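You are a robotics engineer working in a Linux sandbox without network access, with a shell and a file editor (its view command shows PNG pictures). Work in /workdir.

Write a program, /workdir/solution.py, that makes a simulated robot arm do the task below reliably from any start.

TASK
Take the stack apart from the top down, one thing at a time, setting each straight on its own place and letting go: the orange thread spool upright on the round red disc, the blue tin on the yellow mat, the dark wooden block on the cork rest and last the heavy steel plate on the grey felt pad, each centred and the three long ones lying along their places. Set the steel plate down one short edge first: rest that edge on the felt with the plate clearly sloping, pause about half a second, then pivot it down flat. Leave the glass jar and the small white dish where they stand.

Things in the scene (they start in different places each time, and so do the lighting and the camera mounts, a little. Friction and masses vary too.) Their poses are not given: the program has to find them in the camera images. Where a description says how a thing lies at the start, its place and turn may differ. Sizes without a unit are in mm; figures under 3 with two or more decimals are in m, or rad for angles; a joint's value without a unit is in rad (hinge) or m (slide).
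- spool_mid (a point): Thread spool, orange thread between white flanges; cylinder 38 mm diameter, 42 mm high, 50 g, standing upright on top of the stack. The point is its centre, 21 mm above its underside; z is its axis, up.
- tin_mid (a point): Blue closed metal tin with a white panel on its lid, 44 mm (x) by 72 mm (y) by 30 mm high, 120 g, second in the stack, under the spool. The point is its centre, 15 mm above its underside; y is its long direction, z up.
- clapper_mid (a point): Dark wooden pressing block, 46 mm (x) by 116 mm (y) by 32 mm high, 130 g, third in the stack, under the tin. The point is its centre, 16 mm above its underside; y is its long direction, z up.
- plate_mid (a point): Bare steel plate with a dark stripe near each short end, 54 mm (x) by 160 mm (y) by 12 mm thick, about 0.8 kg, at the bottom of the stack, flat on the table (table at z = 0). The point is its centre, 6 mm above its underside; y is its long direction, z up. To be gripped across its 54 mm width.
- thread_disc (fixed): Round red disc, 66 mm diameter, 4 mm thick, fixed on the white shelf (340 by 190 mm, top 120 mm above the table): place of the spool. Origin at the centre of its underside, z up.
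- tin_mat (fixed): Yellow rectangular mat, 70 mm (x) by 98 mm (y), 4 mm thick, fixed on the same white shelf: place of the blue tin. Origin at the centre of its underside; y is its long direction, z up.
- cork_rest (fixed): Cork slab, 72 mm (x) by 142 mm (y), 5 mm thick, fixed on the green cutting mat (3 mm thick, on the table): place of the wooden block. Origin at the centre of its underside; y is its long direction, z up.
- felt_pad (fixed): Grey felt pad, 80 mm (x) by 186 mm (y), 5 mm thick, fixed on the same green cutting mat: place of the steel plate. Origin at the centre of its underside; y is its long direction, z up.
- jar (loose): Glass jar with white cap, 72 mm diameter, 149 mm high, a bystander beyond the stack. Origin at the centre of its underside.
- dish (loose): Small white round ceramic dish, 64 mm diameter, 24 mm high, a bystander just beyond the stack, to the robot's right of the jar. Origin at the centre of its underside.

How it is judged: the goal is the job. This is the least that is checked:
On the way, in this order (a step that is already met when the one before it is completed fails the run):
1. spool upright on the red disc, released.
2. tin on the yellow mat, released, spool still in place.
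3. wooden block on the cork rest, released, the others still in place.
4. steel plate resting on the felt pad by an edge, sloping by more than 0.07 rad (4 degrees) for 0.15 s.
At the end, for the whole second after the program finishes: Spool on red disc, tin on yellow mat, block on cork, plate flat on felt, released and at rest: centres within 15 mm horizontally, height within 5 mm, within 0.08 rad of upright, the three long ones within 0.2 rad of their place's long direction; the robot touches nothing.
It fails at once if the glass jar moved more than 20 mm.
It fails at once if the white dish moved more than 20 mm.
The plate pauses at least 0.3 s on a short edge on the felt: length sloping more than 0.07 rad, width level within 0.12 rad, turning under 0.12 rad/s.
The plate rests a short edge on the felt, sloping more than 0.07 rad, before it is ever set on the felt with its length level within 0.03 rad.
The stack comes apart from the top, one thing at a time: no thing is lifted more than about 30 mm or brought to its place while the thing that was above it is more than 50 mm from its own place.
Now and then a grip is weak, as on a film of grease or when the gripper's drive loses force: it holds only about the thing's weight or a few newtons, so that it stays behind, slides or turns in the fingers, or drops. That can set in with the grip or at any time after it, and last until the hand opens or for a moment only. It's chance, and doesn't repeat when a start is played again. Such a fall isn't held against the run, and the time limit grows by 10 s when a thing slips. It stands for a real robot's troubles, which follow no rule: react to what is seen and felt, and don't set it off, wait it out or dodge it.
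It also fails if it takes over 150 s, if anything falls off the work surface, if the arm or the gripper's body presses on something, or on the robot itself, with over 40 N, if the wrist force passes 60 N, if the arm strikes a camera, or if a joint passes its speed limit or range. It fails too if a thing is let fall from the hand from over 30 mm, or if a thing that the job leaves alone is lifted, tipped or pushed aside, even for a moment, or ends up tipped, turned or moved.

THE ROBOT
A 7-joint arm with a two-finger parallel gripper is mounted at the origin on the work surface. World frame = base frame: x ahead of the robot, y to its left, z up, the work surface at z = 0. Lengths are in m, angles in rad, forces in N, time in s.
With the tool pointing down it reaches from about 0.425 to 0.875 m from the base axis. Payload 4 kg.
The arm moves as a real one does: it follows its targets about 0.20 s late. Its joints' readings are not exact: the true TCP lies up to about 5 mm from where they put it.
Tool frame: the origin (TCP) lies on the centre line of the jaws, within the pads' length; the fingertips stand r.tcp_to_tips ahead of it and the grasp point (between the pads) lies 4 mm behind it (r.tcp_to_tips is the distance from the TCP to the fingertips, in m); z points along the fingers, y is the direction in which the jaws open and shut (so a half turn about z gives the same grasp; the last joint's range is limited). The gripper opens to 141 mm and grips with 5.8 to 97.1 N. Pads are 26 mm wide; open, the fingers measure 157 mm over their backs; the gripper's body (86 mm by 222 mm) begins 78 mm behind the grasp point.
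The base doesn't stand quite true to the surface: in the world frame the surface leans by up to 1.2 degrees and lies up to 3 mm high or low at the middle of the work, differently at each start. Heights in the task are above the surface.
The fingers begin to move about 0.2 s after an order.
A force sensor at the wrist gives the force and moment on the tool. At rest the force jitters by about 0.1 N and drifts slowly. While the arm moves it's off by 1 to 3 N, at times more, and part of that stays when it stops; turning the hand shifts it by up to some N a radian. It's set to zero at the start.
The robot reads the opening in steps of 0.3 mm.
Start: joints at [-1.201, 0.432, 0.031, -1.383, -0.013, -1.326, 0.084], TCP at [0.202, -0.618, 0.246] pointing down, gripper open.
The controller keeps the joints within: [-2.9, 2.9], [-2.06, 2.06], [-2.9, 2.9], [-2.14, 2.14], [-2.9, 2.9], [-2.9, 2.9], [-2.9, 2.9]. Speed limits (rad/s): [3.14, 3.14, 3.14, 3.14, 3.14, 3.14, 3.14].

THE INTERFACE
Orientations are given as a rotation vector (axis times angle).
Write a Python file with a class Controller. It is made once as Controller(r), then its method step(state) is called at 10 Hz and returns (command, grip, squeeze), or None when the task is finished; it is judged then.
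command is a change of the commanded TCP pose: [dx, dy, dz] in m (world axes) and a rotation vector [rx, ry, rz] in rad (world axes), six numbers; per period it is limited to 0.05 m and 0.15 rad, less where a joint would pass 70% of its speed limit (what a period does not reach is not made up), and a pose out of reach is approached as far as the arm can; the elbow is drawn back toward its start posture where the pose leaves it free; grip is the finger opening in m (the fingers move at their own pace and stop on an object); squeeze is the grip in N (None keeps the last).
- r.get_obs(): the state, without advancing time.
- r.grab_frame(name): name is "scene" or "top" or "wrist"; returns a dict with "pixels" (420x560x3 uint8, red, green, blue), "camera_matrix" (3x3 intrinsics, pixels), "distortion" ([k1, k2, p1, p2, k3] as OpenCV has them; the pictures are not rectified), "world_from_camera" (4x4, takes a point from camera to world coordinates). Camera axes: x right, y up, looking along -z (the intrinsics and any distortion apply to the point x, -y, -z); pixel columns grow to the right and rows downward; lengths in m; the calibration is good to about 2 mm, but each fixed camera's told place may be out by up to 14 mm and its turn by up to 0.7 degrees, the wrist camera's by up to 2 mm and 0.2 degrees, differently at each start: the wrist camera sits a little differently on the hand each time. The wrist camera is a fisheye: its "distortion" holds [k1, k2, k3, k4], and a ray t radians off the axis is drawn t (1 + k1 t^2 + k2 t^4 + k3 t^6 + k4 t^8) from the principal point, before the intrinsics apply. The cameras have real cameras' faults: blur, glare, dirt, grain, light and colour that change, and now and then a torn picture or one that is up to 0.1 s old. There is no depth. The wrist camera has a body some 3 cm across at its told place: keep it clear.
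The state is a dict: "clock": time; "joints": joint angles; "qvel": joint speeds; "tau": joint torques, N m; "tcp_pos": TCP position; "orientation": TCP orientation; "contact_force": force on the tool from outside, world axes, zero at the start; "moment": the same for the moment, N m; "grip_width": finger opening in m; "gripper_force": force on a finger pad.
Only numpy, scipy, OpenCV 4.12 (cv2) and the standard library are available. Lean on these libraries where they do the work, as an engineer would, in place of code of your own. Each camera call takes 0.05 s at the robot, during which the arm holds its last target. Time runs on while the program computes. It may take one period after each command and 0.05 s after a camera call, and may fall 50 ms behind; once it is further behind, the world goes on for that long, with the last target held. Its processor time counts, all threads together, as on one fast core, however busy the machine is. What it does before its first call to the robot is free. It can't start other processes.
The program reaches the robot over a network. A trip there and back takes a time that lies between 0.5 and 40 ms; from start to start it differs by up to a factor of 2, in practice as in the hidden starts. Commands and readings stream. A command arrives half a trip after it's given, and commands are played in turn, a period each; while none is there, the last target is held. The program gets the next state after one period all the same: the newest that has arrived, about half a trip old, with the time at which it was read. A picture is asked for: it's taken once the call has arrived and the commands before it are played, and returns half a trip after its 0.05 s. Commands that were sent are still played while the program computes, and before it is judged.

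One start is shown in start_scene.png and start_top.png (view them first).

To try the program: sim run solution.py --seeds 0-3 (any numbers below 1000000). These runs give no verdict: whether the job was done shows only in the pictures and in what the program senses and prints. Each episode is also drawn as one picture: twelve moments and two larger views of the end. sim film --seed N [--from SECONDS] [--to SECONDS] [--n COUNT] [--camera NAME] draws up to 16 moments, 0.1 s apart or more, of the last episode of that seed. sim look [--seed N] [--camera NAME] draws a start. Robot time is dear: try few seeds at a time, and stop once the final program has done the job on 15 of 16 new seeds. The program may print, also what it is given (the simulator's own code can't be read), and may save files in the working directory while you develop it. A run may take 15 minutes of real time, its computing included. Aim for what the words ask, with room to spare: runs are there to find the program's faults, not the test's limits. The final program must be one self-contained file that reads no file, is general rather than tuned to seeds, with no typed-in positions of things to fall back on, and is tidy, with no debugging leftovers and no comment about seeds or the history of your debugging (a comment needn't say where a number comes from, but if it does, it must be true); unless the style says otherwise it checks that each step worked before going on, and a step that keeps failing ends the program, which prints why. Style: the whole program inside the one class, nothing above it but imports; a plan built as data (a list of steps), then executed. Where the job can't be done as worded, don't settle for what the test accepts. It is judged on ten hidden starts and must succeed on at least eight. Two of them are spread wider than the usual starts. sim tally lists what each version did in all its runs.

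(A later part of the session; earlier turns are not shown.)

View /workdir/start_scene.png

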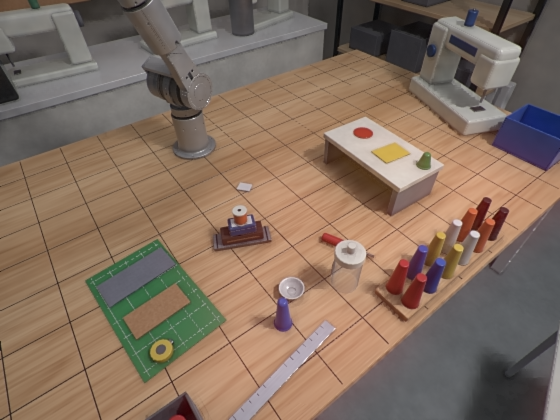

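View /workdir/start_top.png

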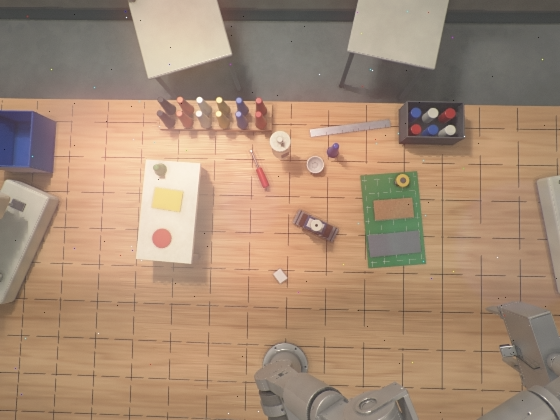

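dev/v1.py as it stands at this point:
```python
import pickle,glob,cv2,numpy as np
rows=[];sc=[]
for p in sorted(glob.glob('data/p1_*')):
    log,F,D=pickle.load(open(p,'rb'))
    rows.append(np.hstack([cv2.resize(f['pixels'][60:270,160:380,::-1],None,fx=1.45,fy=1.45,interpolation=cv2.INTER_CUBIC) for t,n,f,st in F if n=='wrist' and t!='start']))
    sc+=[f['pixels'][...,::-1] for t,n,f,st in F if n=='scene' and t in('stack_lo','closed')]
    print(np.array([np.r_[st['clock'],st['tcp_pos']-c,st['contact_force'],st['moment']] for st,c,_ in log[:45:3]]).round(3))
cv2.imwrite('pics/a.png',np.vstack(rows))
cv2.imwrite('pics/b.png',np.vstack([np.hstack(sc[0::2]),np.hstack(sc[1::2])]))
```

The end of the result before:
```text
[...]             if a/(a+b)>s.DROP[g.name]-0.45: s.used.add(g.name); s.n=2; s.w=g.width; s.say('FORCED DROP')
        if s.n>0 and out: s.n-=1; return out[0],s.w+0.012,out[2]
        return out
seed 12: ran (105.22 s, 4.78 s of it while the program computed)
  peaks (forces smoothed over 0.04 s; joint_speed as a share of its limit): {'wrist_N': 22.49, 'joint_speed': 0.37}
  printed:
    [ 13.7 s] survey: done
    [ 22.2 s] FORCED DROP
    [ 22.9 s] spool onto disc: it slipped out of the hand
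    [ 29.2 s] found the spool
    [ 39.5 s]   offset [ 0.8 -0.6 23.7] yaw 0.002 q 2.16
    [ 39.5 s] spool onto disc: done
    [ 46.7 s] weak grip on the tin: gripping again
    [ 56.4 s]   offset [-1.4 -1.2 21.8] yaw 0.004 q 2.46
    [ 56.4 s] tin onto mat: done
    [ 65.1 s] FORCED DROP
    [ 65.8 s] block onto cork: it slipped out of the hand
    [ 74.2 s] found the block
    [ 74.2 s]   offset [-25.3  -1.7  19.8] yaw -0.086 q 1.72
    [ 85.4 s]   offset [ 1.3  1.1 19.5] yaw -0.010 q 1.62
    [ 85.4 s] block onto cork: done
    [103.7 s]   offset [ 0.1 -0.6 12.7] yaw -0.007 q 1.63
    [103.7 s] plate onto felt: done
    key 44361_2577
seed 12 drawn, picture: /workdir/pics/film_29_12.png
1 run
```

```bash
cd /workdir && md5sum solution.py && sim run solution.py --seeds 100-103
```

```text
3dafff46a90a662e048db10d29257d7b  solution.py
seed 100: ran (77.96 s, 2.67 s of it while the program computed)
  peaks (forces smoothed over 0.04 s; joint_speed as a share of its limit): {'wrist_N': 20.12, 'joint_speed': 0.31}
  printed:
    [ 14.1 s] survey: done
    [ 28.4 s] spool onto disc: done
    [ 43.2 s] tin onto mat: done
    [ 57.2 s] block onto cork: done
    [ 76.4 s] plate onto felt: done
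seed 101: ran (82.34 s, 2.69 s of it while the program computed)
  peaks (forces smoothed over 0.04 s; joint_speed as a share of its limit): {'wrist_N': 11.85, 'joint_speed': 0.25}
  printed:
    [ 13.7 s] survey: done
    [ 28.0 s] spool onto disc: done
    [ 45.2 s] tin onto mat: done
    [ 61.6 s] block onto cork: done
    [ 80.8 s] plate onto felt: done
seed 102: ran (87.58 s, 2.79 s of it while the program computed)
  peaks (forces smoothed over 0.04 s; joint_speed as a share of its limit): {'wrist_N': 11.2, 'joint_speed': 0.36}
  printed:
    [ 14.2 s] survey: done
    [ 28.4 s] spool onto disc: done
    [ 47.3 s] tin onto mat: done
    [ 64.7 s] block onto cork: done
    [ 86.0 s] plate onto felt: done
seed 103: ran (82.54 s, 2.58 s of it while the program computed)
  peaks (forces smoothed over 0.04 s; joint_speed as a share of its limit): {'wrist_N': 17.41, 'joint_speed': 0.37}
  printed:
    [ 14.2 s] survey: done
    [ 28.6 s] spool onto disc: done
    [ 44.4 s] tin onto mat: done
    [ 59.9 s] block onto cork: done
    [ 81.0 s] plate onto felt: done
seed 100 drawn, picture: /workdir/pics/film_33_100.png
seed 101 drawn, picture: /workdir/pics/film_33_101.png
seed 102 drawn, picture: /workdir/pics/film_33_102.png
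seed 103 drawn, picture: /workdir/pics/film_33_103.png
4 run
```

View /workdir/pics/film_33_100.png

View /workdir/pics/film_33_101.png

View /workdir/pics/film_33_102.png

View /workdir/pics/film_33_103.png

```bash
cd /workdir && sim tally | tail -20
```

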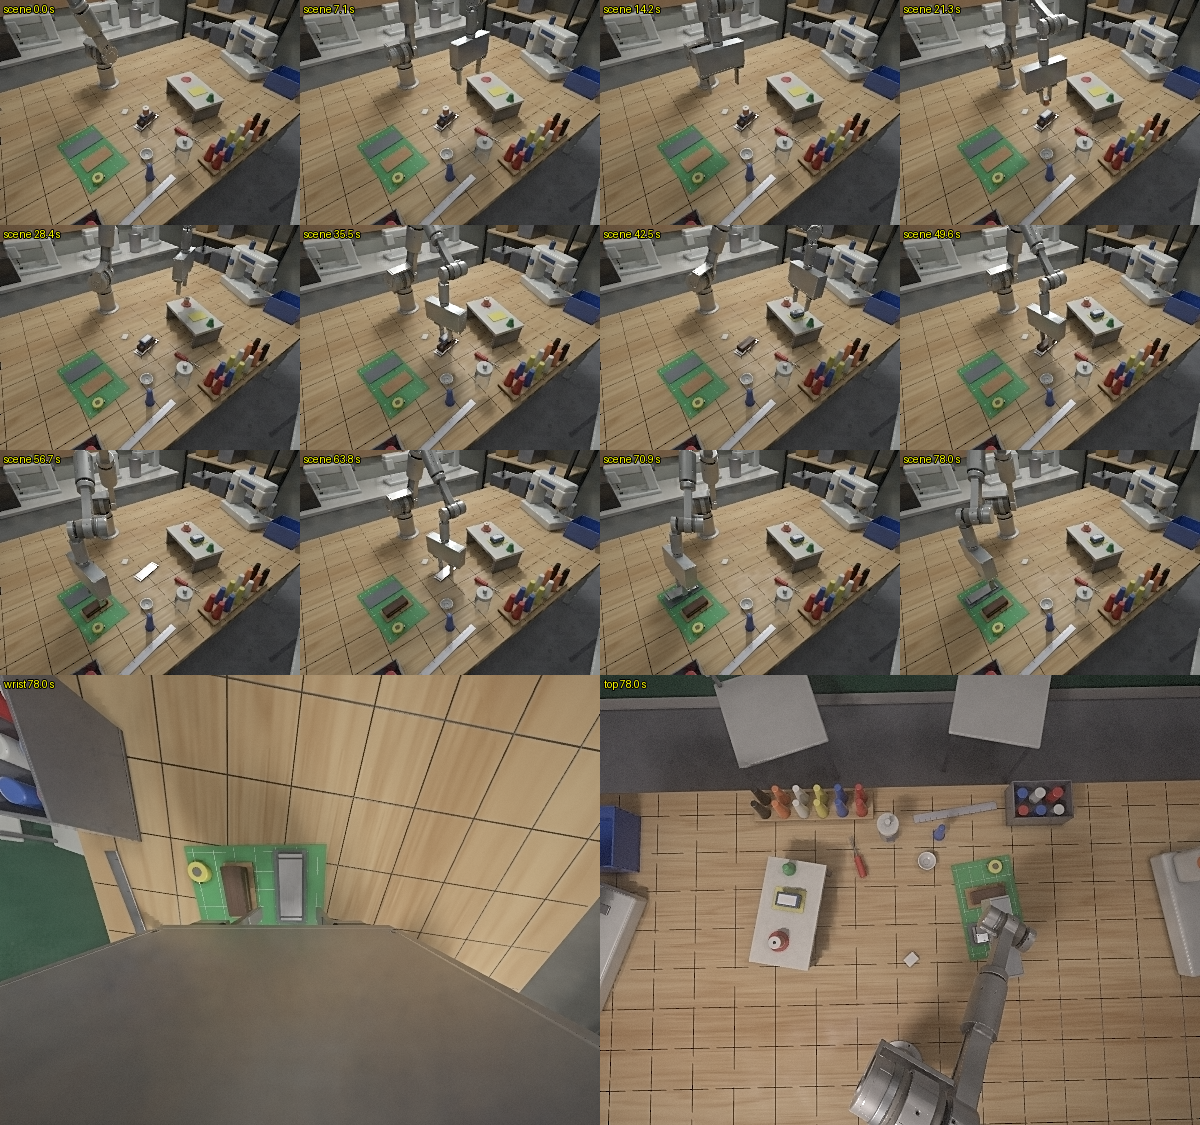

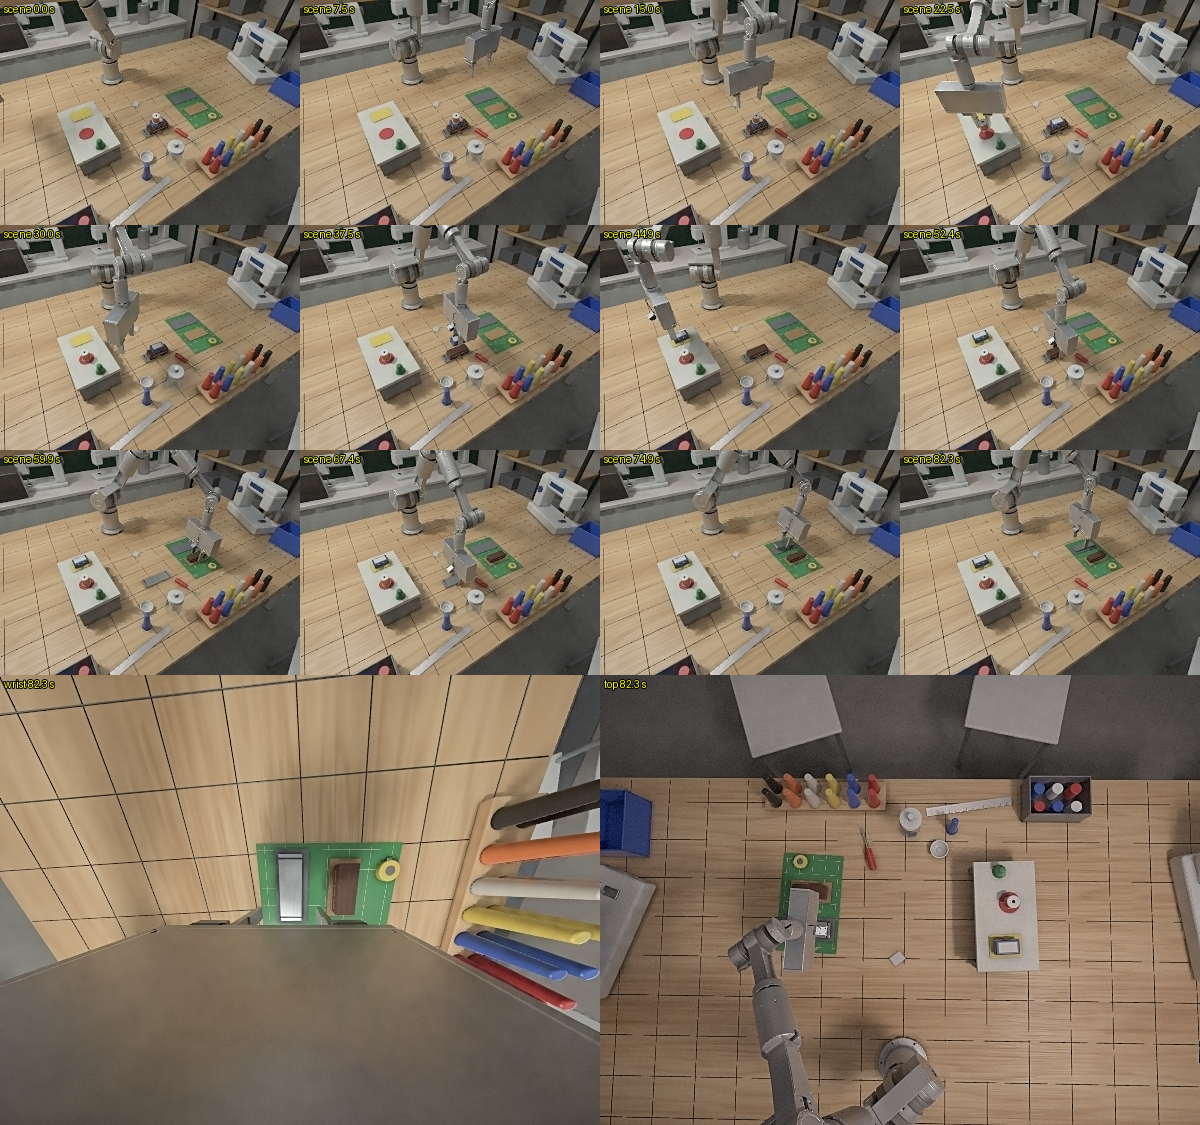

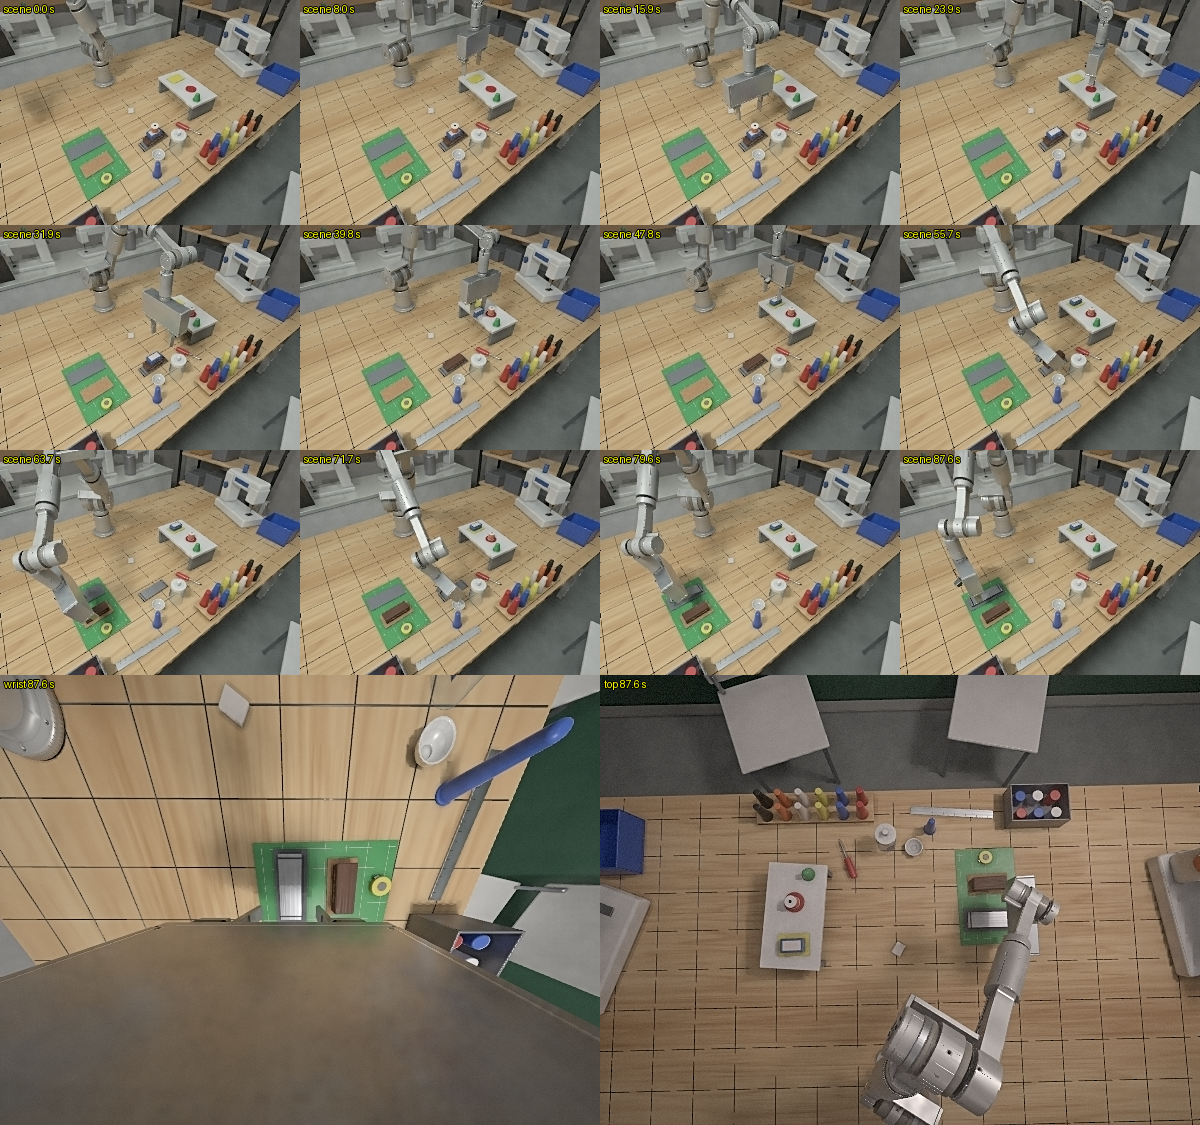

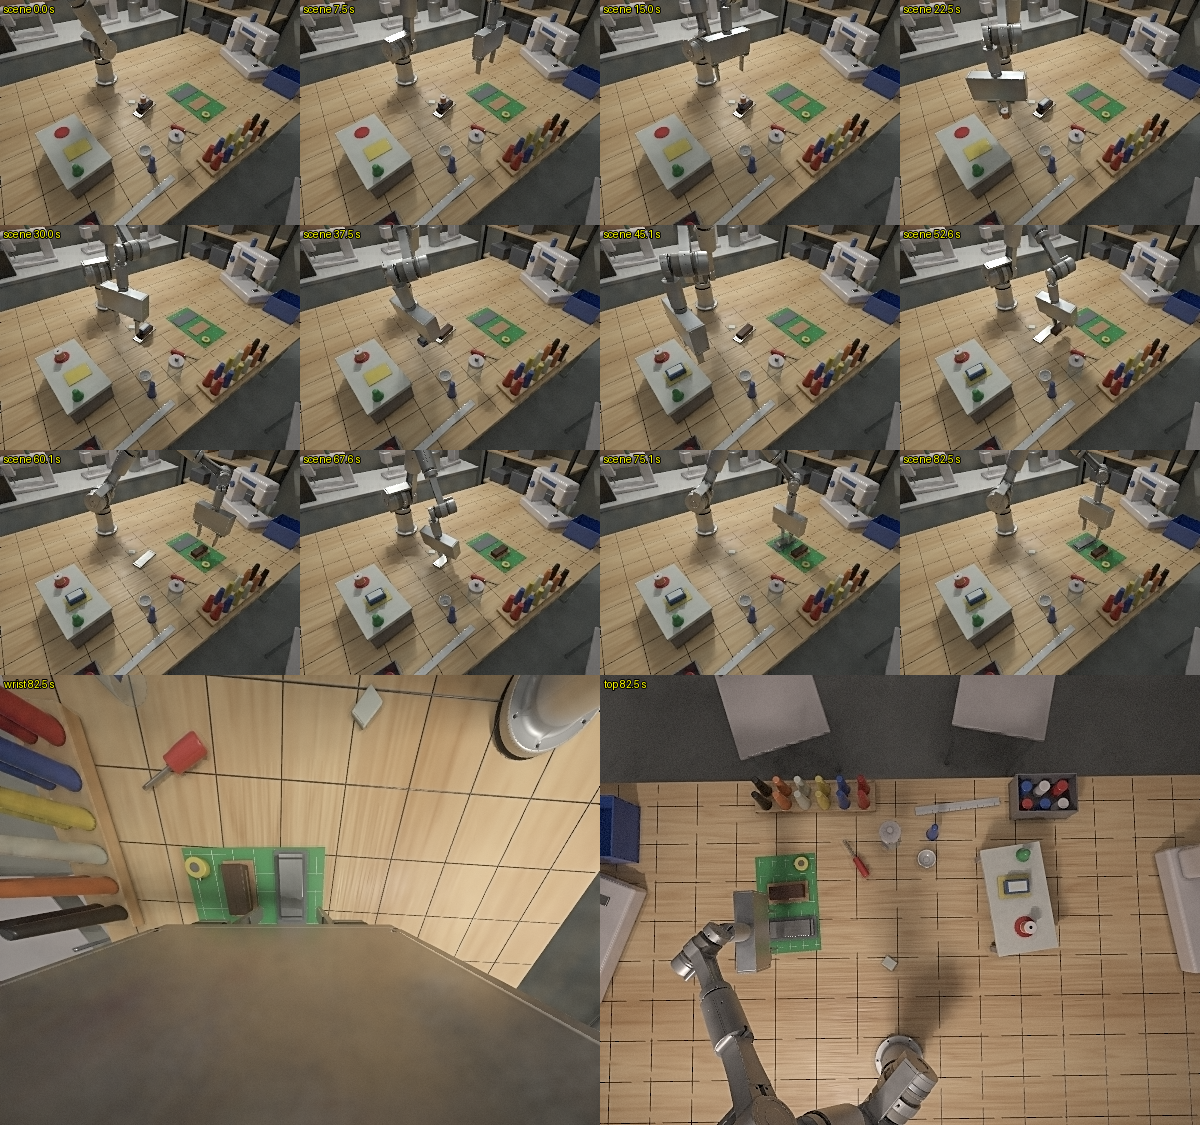

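```text
versions 1-4: 7 runs
version 5, dev/dbg.py: 4 runs, on seeds 2-5; peak wrist force 13 N, highest fall 0 mm, largest shift of a thing to be left alone 0 mm
version 6, dev/dbg.py: 3 runs, on seeds 3-5; peak wrist force 16 N, highest fall 4 mm, largest shift of a thing to be left alone 0 mm
version 7, dev/dbg.py: 1 runs, on seeds 1; peak wrist force 20 N, highest fall 106 mm, largest shift of a thing to be left alone 0 mm
version 8, dev/dbg.py: 1 runs, on seeds 1; peak wrist force 18 N, highest fall 110 mm, largest shift of a thing to be left alone 0 mm
version 9, dev/dbg.py: 1 runs, on seeds 2; peak wrist force 10 N, highest fall 0 mm, largest shift of a thing to be left alone 0 mm
version 10, dev/dbg.py: 2 runs, on seeds 2-3; peak wrist force 11 N, highest fall 0 mm, largest shift of a thing to be left alone 0 mm
version 11, dev/dbg.py: 4 runs, on seeds 7,9-10,14; peak wrist force 21 N, highest fall 0 mm, largest shift of a thing to be left alone 0 mm
version 12, dev/dbg.py: 3 runs, on seeds 24,26,29; peak wrist force 18 N, highest fall 0 mm, largest shift of a thing to be left alone 0 mm
version 13, dev/dbg.py: 1 runs, on seeds 11; peak wrist force 40 N, highest fall 31 mm, largest shift of a thing to be left alone 0 mm
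version 14, dev/dbg.py: 1 runs, on seeds 12; peak wrist force 52 N, highest fall 18 mm, largest shift of a thing to be left alone 0 mm
version 15, dev/dbg.py: 1 runs, on seeds 12; peak wrist force 22 N, highest fall 35 mm, largest shift of a thing to be left alone 0 mm
version 16, solution.py as it stands: 4 runs, on seeds 100-103; peak wrist force 20 N, highest fall 0 mm, largest shift of a thing to be left alone 0 mm
```

```bash
cd /workdir && sim run solution.py --seeds 104-107; sim tally | tail -1
```

```text
seed 104: ran (81.21 s, 2.63 s of it while the program computed)
  peaks (forces smoothed over 0.04 s; joint_speed as a share of its limit): {'wrist_N': 21.04, 'joint_speed': 0.27}
  printed:
    [ 13.8 s] survey: done
    [ 20.3 s] weak grip on the spool: gripping again
    [ 29.6 s] spool onto disc: done
    [ 45.3 s] tin onto mat: done
    [ 60.3 s] block onto cork: done
    [ 79.6 s] plate onto felt: done
seed 105: ran (76.92 s, 2.7 s of it while the program computed)
  peaks (forces smoothed over 0.04 s; joint_speed as a share of its limit): {'wrist_N': 16.34, 'joint_speed': 0.31}
  printed:
    [ 13.5 s] survey: done
    [ 19.8 s] weak grip on the spool: gripping again
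    [ 27.5 s] spool onto disc: done
    [ 41.6 s] tin onto mat: done
    [ 55.2 s] block onto cork: done
    [ 75.4 s] plate onto felt: done
seed 106: ran (83.79 s, 2.64 s of it while the program computed)
  peaks (forces smoothed over 0.04 s; joint_speed as a share of its limit): {'wrist_N': 16.28, 'joint_speed': 0.22}
  printed:
    [ 14.2 s] survey: done
    [ 30.3 s] spool onto disc: done
    [ 46.1 s] tin onto mat: done
    [ 62.3 s] block onto cork: done
    [ 82.2 s] plate onto felt: done
seed 107: ran (79.62 s, 2.48 s of it while the program computed)
  peaks (forces smoothed over 0.04 s; joint_speed as a share of its limit): {'wrist_N': 14.48, 'joint_speed': 0.24}
  printed:
    [ 14.4 s] survey: done
    [ 29.3 s] spool onto disc: done
    [ 45.7 s] tin onto mat: done
    [ 59.4 s] block onto cork: done
    [ 78.1 s] plate onto felt: done
seed 104 drawn, picture: /workdir/pics/film_37_104.png
seed 105 drawn, picture: /workdir/pics/film_37_105.png
seed 106 drawn, picture: /workdir/pics/film_37_106.png
seed 107 drawn, picture: /workdir/pics/film_37_107.png
4 run
version 16, solution.py as it stands: 8 runs, on seeds 100-107; peak wrist force 21 N, highest fall 0 mm, largest shift of a thing to be left alone 0 mm
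```

```bash
cd /workdir && cat > dev/ends.py <<'EOF'
import sys,glob,cv2,numpy as np
rows=[]
for s in sys.argv[1:]:
    f=sorted(glob.glob(f'pics/film_*_{s}.png'))[-1]
    im=cv2.imread(f)[675:].copy(); cv2.putText(im,s,(5,40),0,0.8,(0,0,255),2); rows.append(im)
cv2.imwrite('pics/a.png',np.vstack(rows))
EOF
python3 dev/ends.py 104 105 106 107; sim film --seed 106 --from 73 --to 80.5 --n 16 --camera scene
```

View /workdir/pics/a.png

```text
picture: /workdir/pics/part_6_106.png
```

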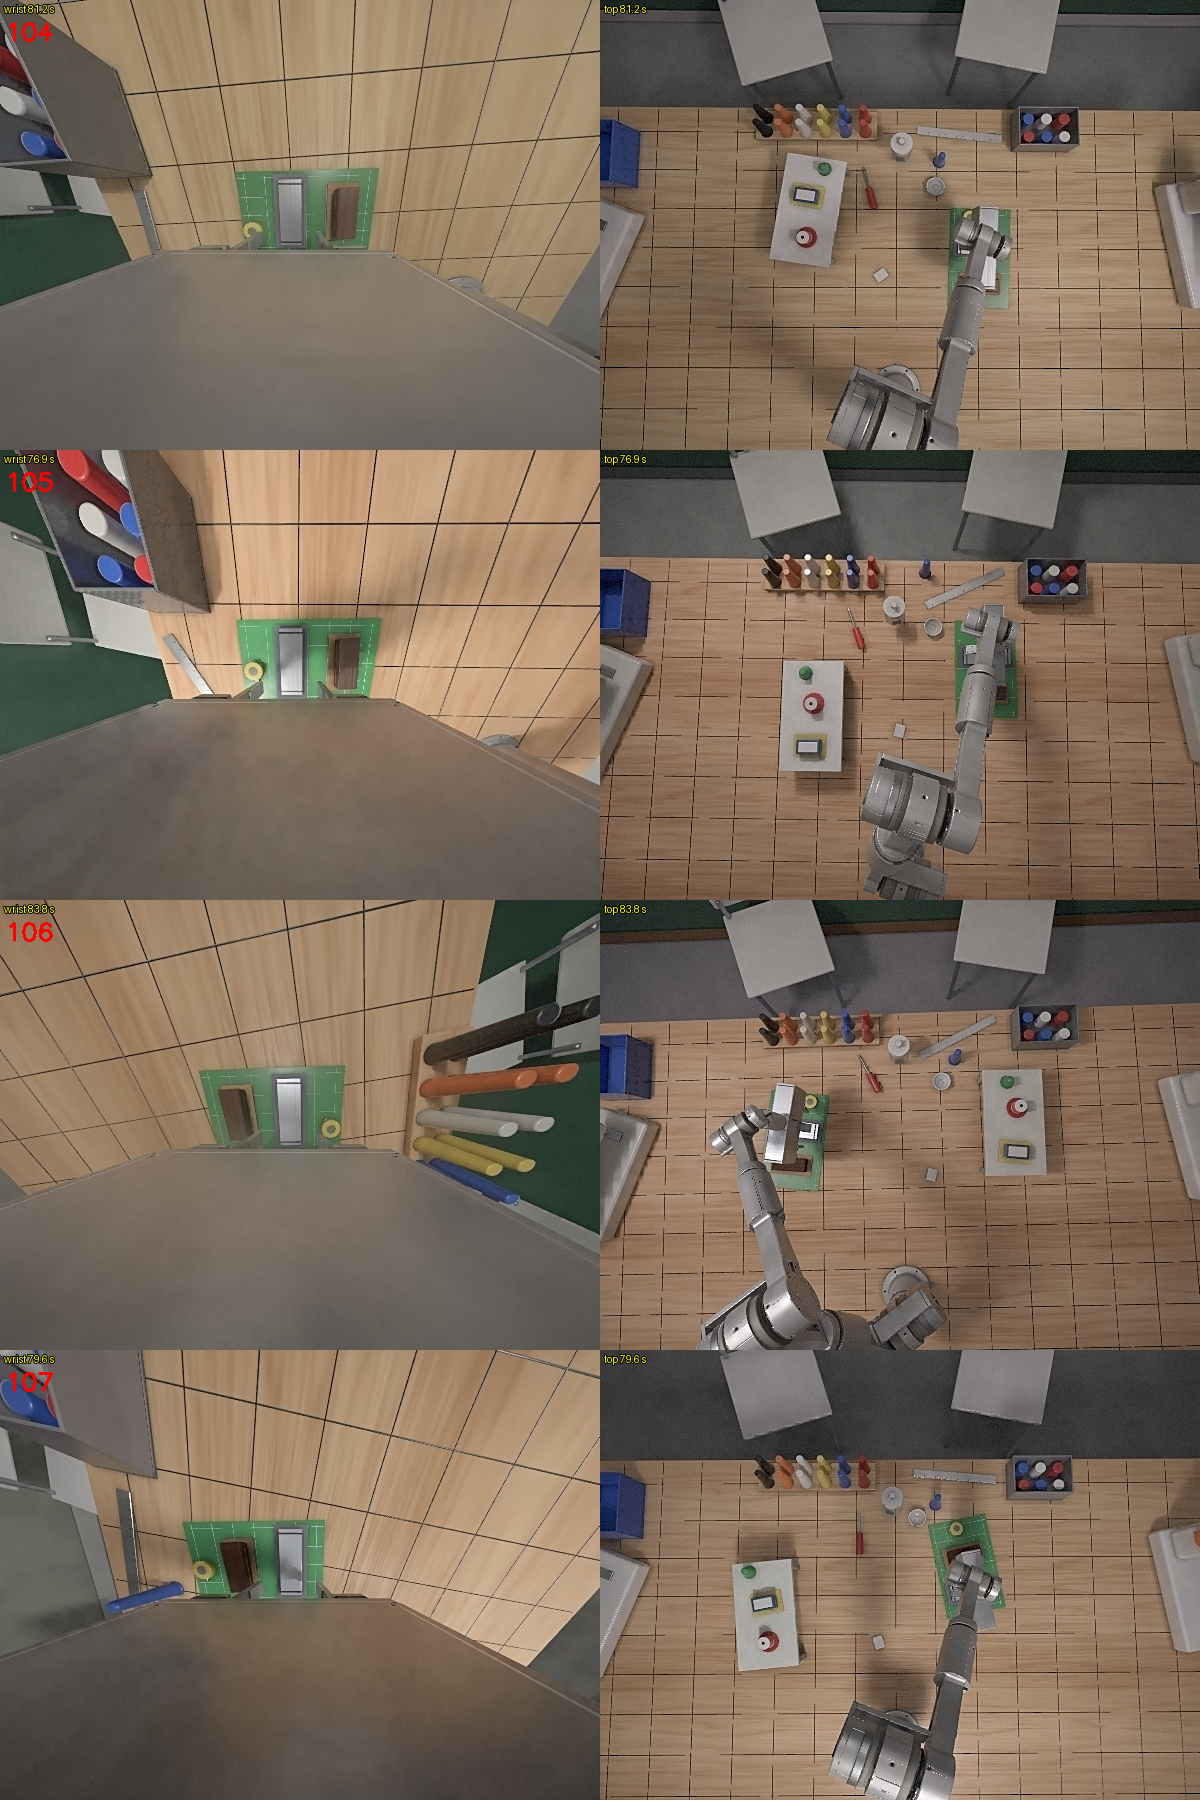

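View /workdir/pics/part_6_106.png

```bash
cd /workdir && sim run solution.py --seeds 108-111; sim tally | tail -1; python3 dev/ends.py 108 109 110 111
```

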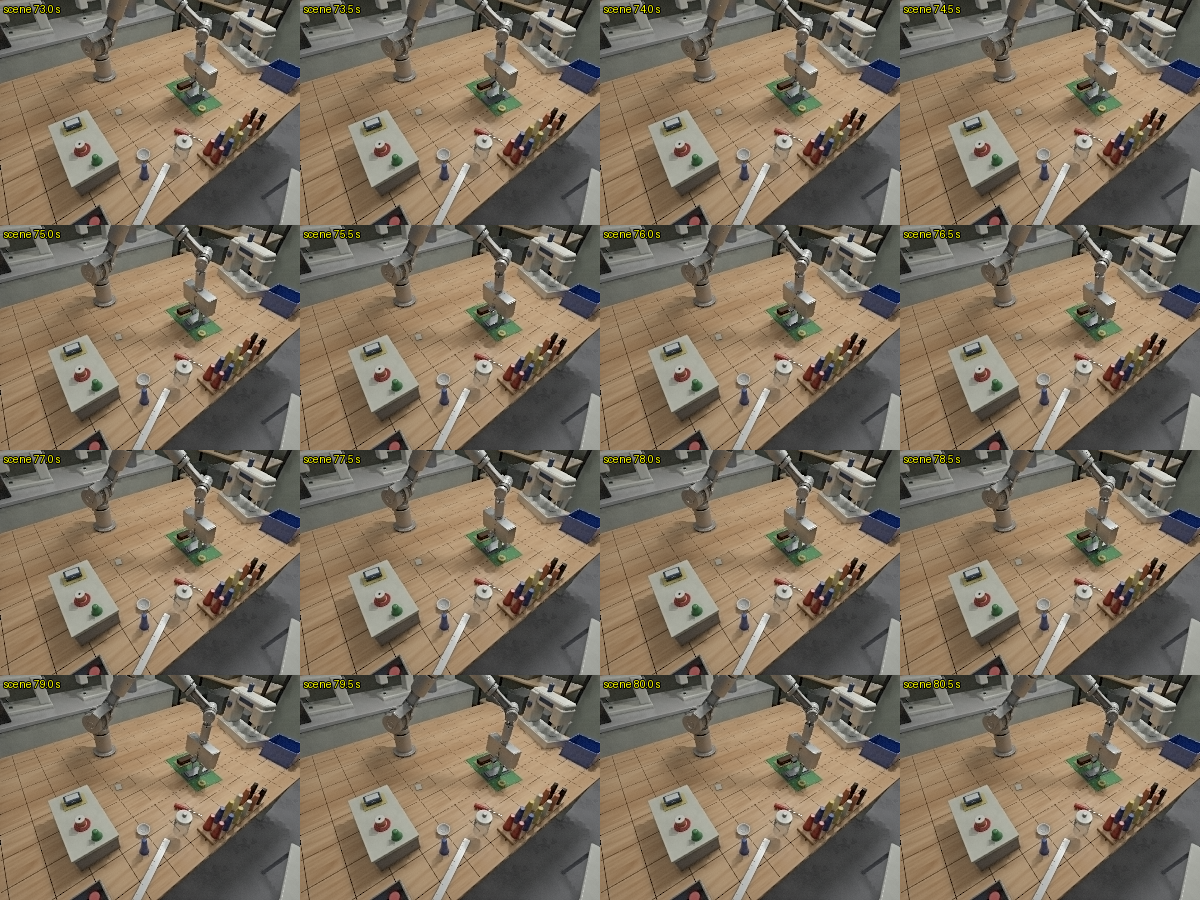

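```text
seed 108: ran (82.43 s, 2.64 s of it while the program computed)
  peaks (forces smoothed over 0.04 s; joint_speed as a share of its limit): {'wrist_N': 12.62, 'joint_speed': 0.26}
  printed:
    [ 14.5 s] survey: done
    [ 21.0 s] weak grip on the spool: gripping again
    [ 30.7 s] spool onto disc: done
    [ 45.3 s] tin onto mat: done
    [ 60.2 s] block onto cork: done
    [ 80.8 s] plate onto felt: done
seed 109: ran (76.97 s, 2.8 s of it while the program computed)
  peaks (forces smoothed over 0.04 s; joint_speed as a share of its limit): {'wrist_N': 16.58, 'joint_speed': 0.24}
  printed:
    [ 13.4 s] survey: done
    [ 27.0 s] spool onto disc: done
    [ 43.9 s] tin onto mat: done
    [ 57.6 s] block onto cork: done
    [ 75.5 s] plate onto felt: done
seed 110: ran (81.15 s, 2.62 s of it while the program computed)
  peaks (forces smoothed over 0.04 s; joint_speed as a share of its limit): {'wrist_N': 20.24, 'joint_speed': 0.38}
  printed:
    [ 14.0 s] survey: done
    [ 29.2 s] spool onto disc: done
    [ 45.8 s] tin onto mat: done
    [ 61.1 s] block onto cork: done
    [ 79.6 s] plate onto felt: done
seed 111: ran (80.58 s, 2.7 s of it while the program computed)
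  peaks (forces smoothed over 0.04 s; joint_speed as a share of its limit): {'wrist_N': 13.37, 'joint_speed': 0.36}
  printed:
    [ 14.3 s] survey: done
    [ 28.3 s] spool onto disc: done
    [ 42.5 s] tin onto mat: done
    [ 57.9 s] block onto cork: done
    [ 79.1 s] plate onto felt: done
seed 108 drawn, picture: /workdir/pics/film_41_108.png
seed 109 drawn, picture: /workdir/pics/film_41_109.png
seed 110 drawn, picture: /workdir/pics/film_41_110.png
seed 111 drawn, picture: /workdir/pics/film_41_111.png
4 run
version 16, solution.py as it stands: 12 runs, on seeds 100-111; peak wrist force 21 N, highest fall 0 mm, largest shift of a thing to be left alone 0 mm
```

View /workdir/pics/a.png

```bash
cd /workdir && sim run solution.py --seeds 112-115; sim tally | tail -1
```

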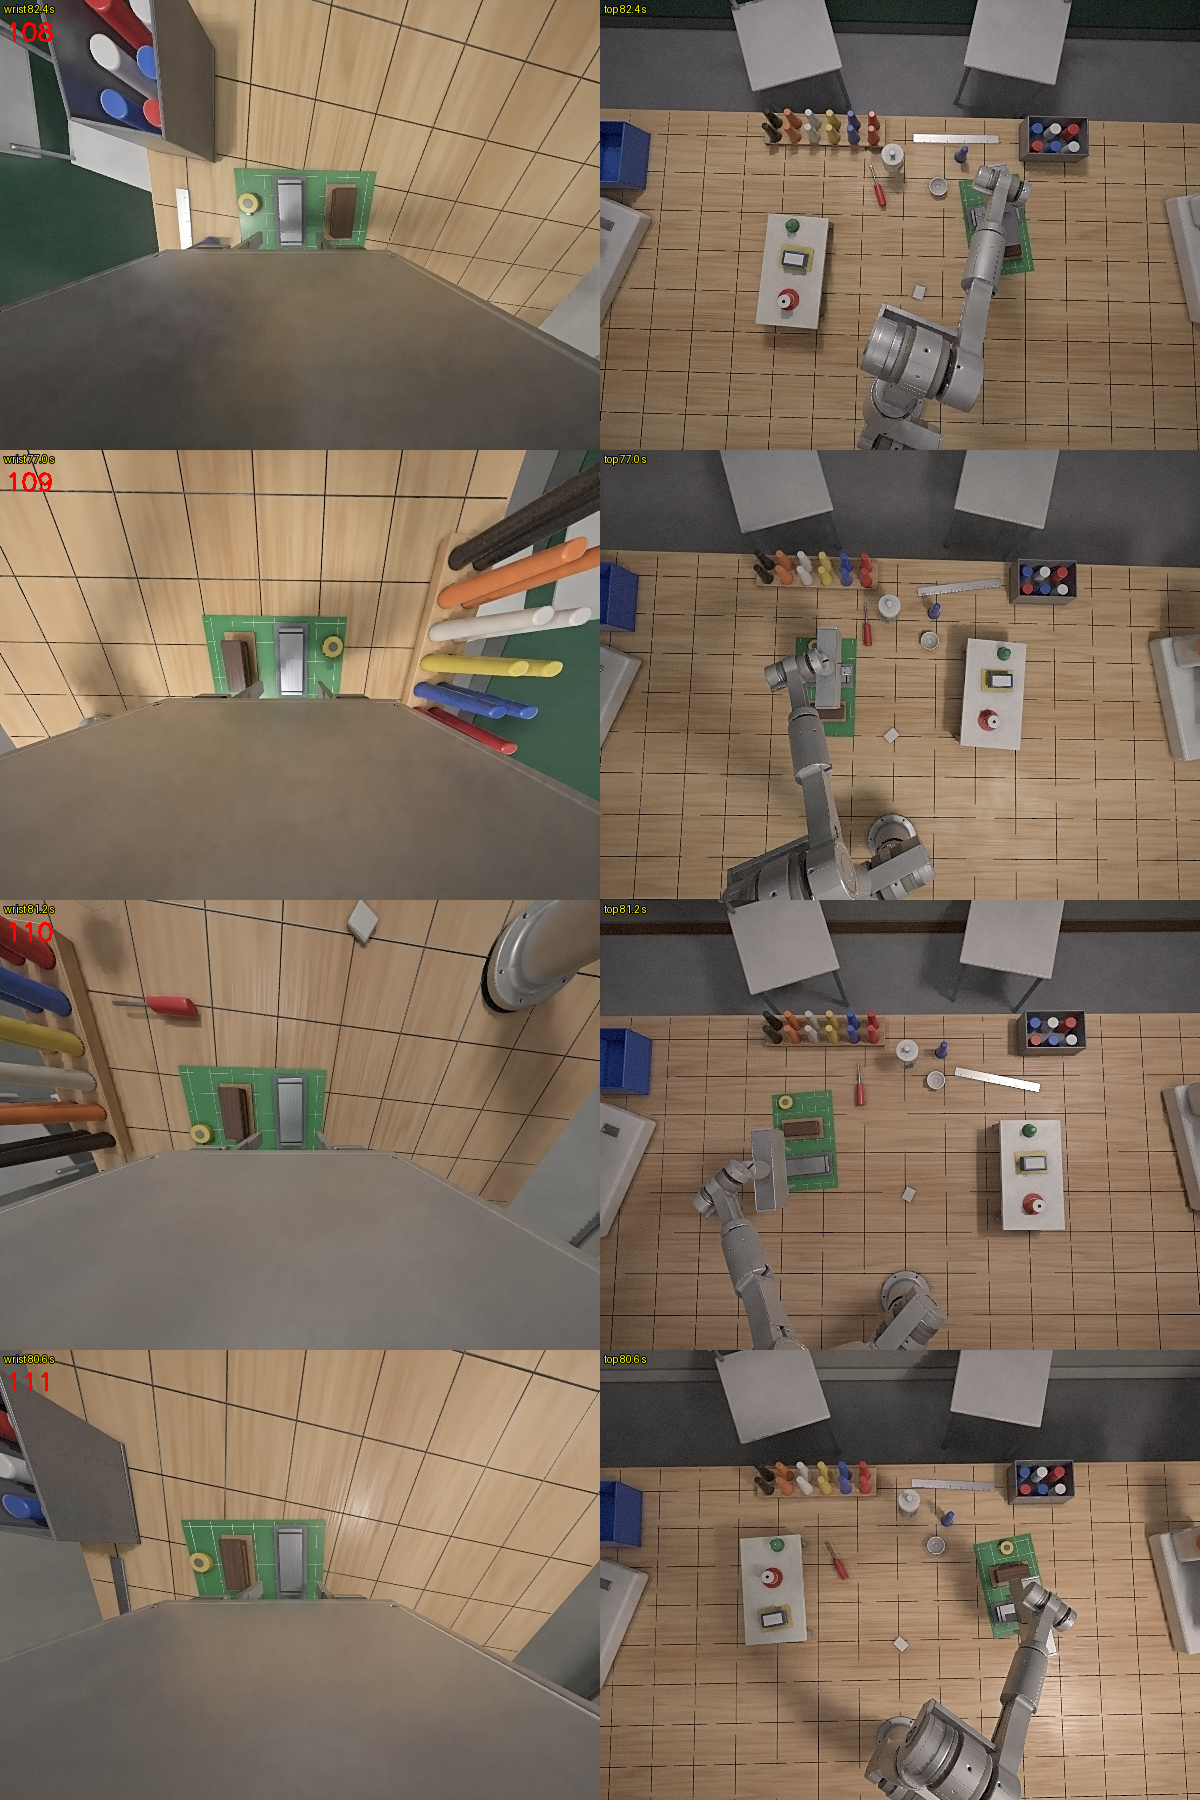

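```text
seed 112: ran (77.78 s, 2.66 s of it while the program computed)
  peaks (forces smoothed over 0.04 s; joint_speed as a share of its limit): {'wrist_N': 16.43, 'joint_speed': 0.37}
  printed:
    [ 14.2 s] survey: done
    [ 28.8 s] spool onto disc: done
    [ 43.6 s] tin onto mat: done
    [ 57.2 s] block onto cork: done
    [ 76.2 s] plate onto felt: done
seed 113: ran (79.48 s, 2.62 s of it while the program computed)
  peaks (forces smoothed over 0.04 s; joint_speed as a share of its limit): {'wrist_N': 15.16, 'joint_speed': 0.35}
  printed:
    [ 13.6 s] survey: done
    [ 27.1 s] spool onto disc: done
    [ 41.3 s] tin onto mat: done
    [ 55.8 s] block onto cork: done
    [ 78.0 s] plate onto felt: done
seed 114: ran (90.11 s, 2.64 s of it while the program computed)
  peaks (forces smoothed over 0.04 s; joint_speed as a share of its limit): {'wrist_N': 13.97, 'joint_speed': 0.36}
  printed:
    [ 14.4 s] survey: done
    [ 29.0 s] spool onto disc: done
    [ 49.4 s] tin onto mat: done
    [ 68.1 s] block onto cork: done
    [ 88.6 s] plate onto felt: done
seed 115: ran (78.05 s, 2.69 s of it while the program computed)
  peaks (forces smoothed over 0.04 s; joint_speed as a share of its limit): {'wrist_N': 15.1, 'joint_speed': 0.35}
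  printed:
    [ 13.7 s] survey: done
    [ 27.7 s] spool onto disc: done
    [ 43.1 s] tin onto mat: done
    [ 57.4 s] block onto cork: done
    [ 76.5 s] plate onto felt: done
seed 112 drawn, picture: /workdir/pics/film_45_112.png
seed 113 drawn, picture: /workdir/pics/film_45_113.png
seed 114 drawn, picture: /workdir/pics/film_45_114.png
seed 115 drawn, picture: /workdir/pics/film_45_115.png
4 run
version 16, solution.py as it stands: 16 runs, on seeds 100-115; peak wrist force 21 N, highest fall 0 mm, largest shift of a thing to be left alone 0 mm
```

```bash
cd /workdir && python3 dev/ends.py 112 113 114 115; md5sum solution.py; grep -nE "seed|open\(|debug|TODO|pickle" solution.py; grep -nE "^[^ ]" solution.py
```

View /workdir/pics/a.png

```text
3dafff46a90a662e048db10d29257d7b  solution.py
1:import itertools
2:from types import SimpleNamespace
4:import cv2
5:import numpy as np
6:from scipy.optimize import differential_evolution
7:from scipy.spatial.transform import Rotation
10:class Controller:
```

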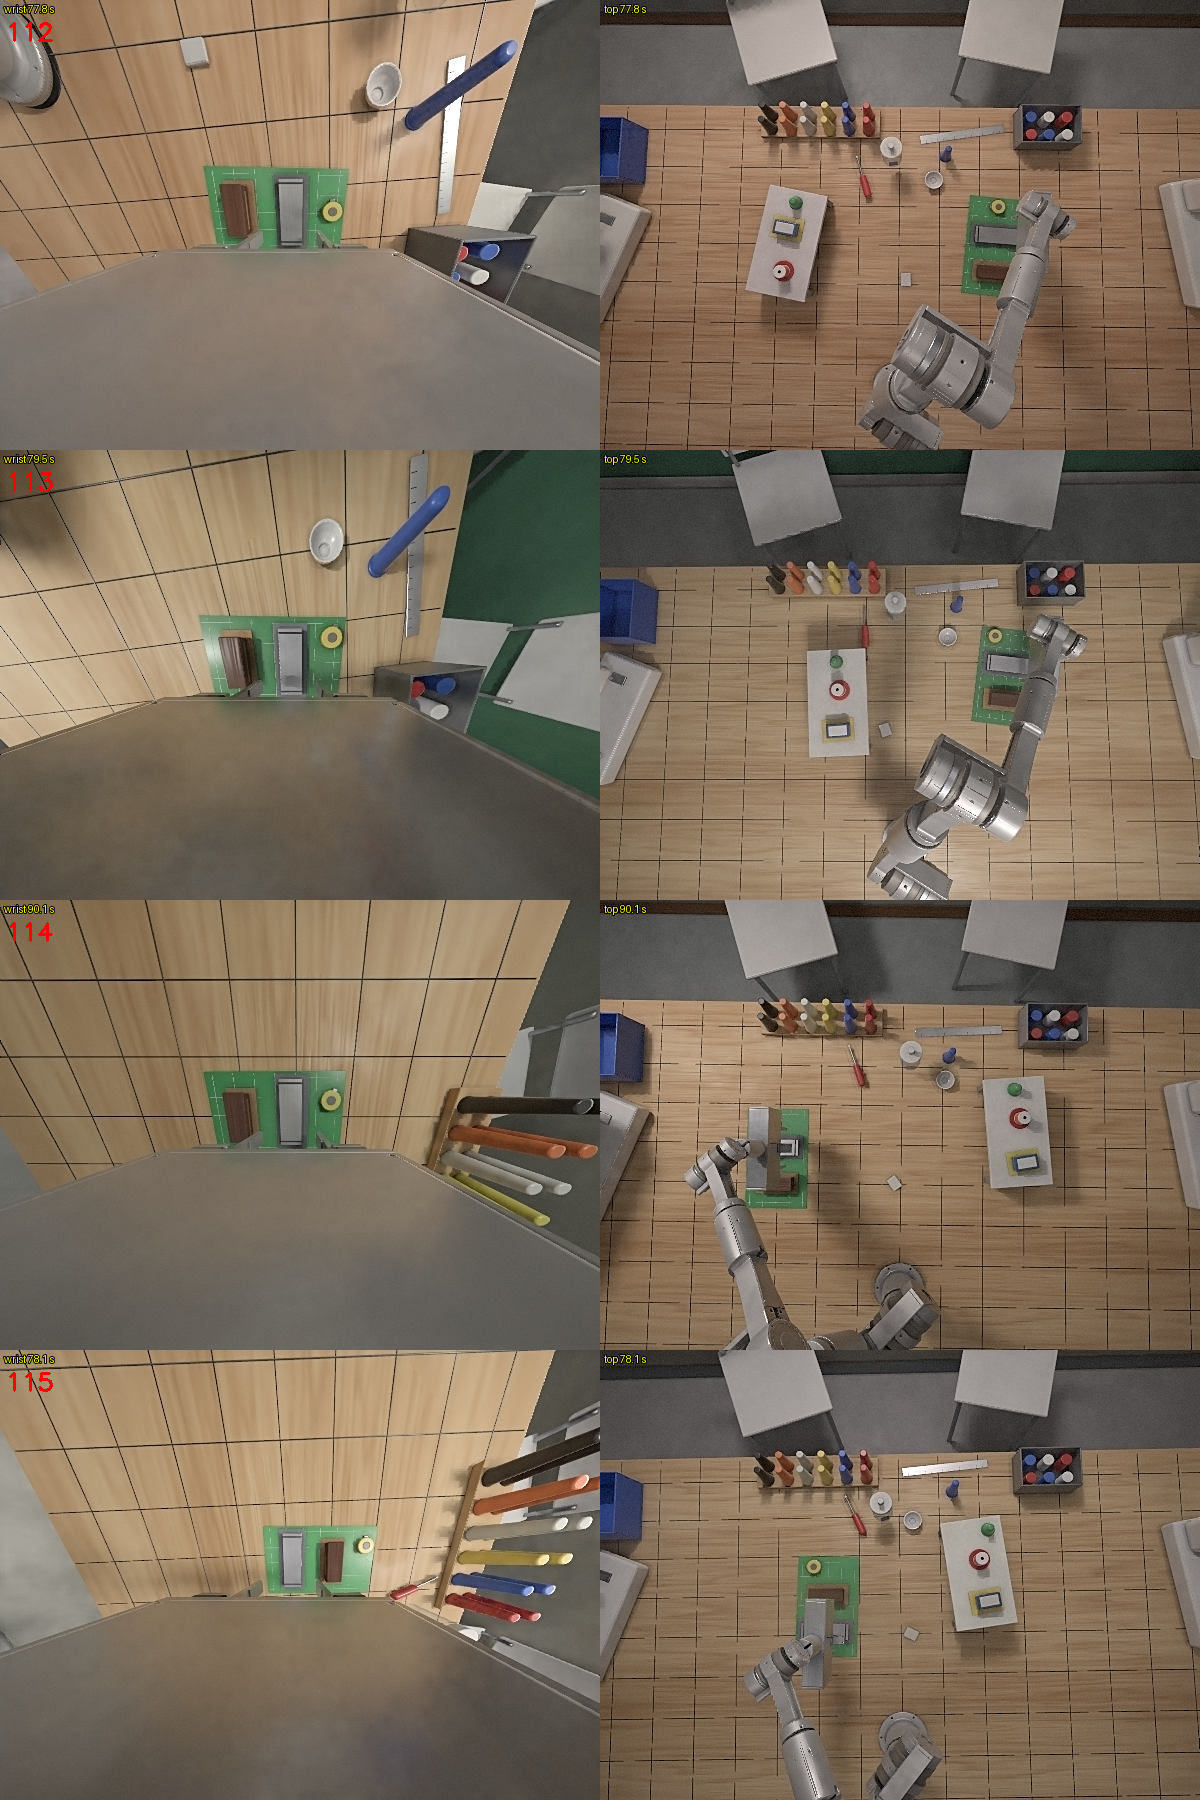

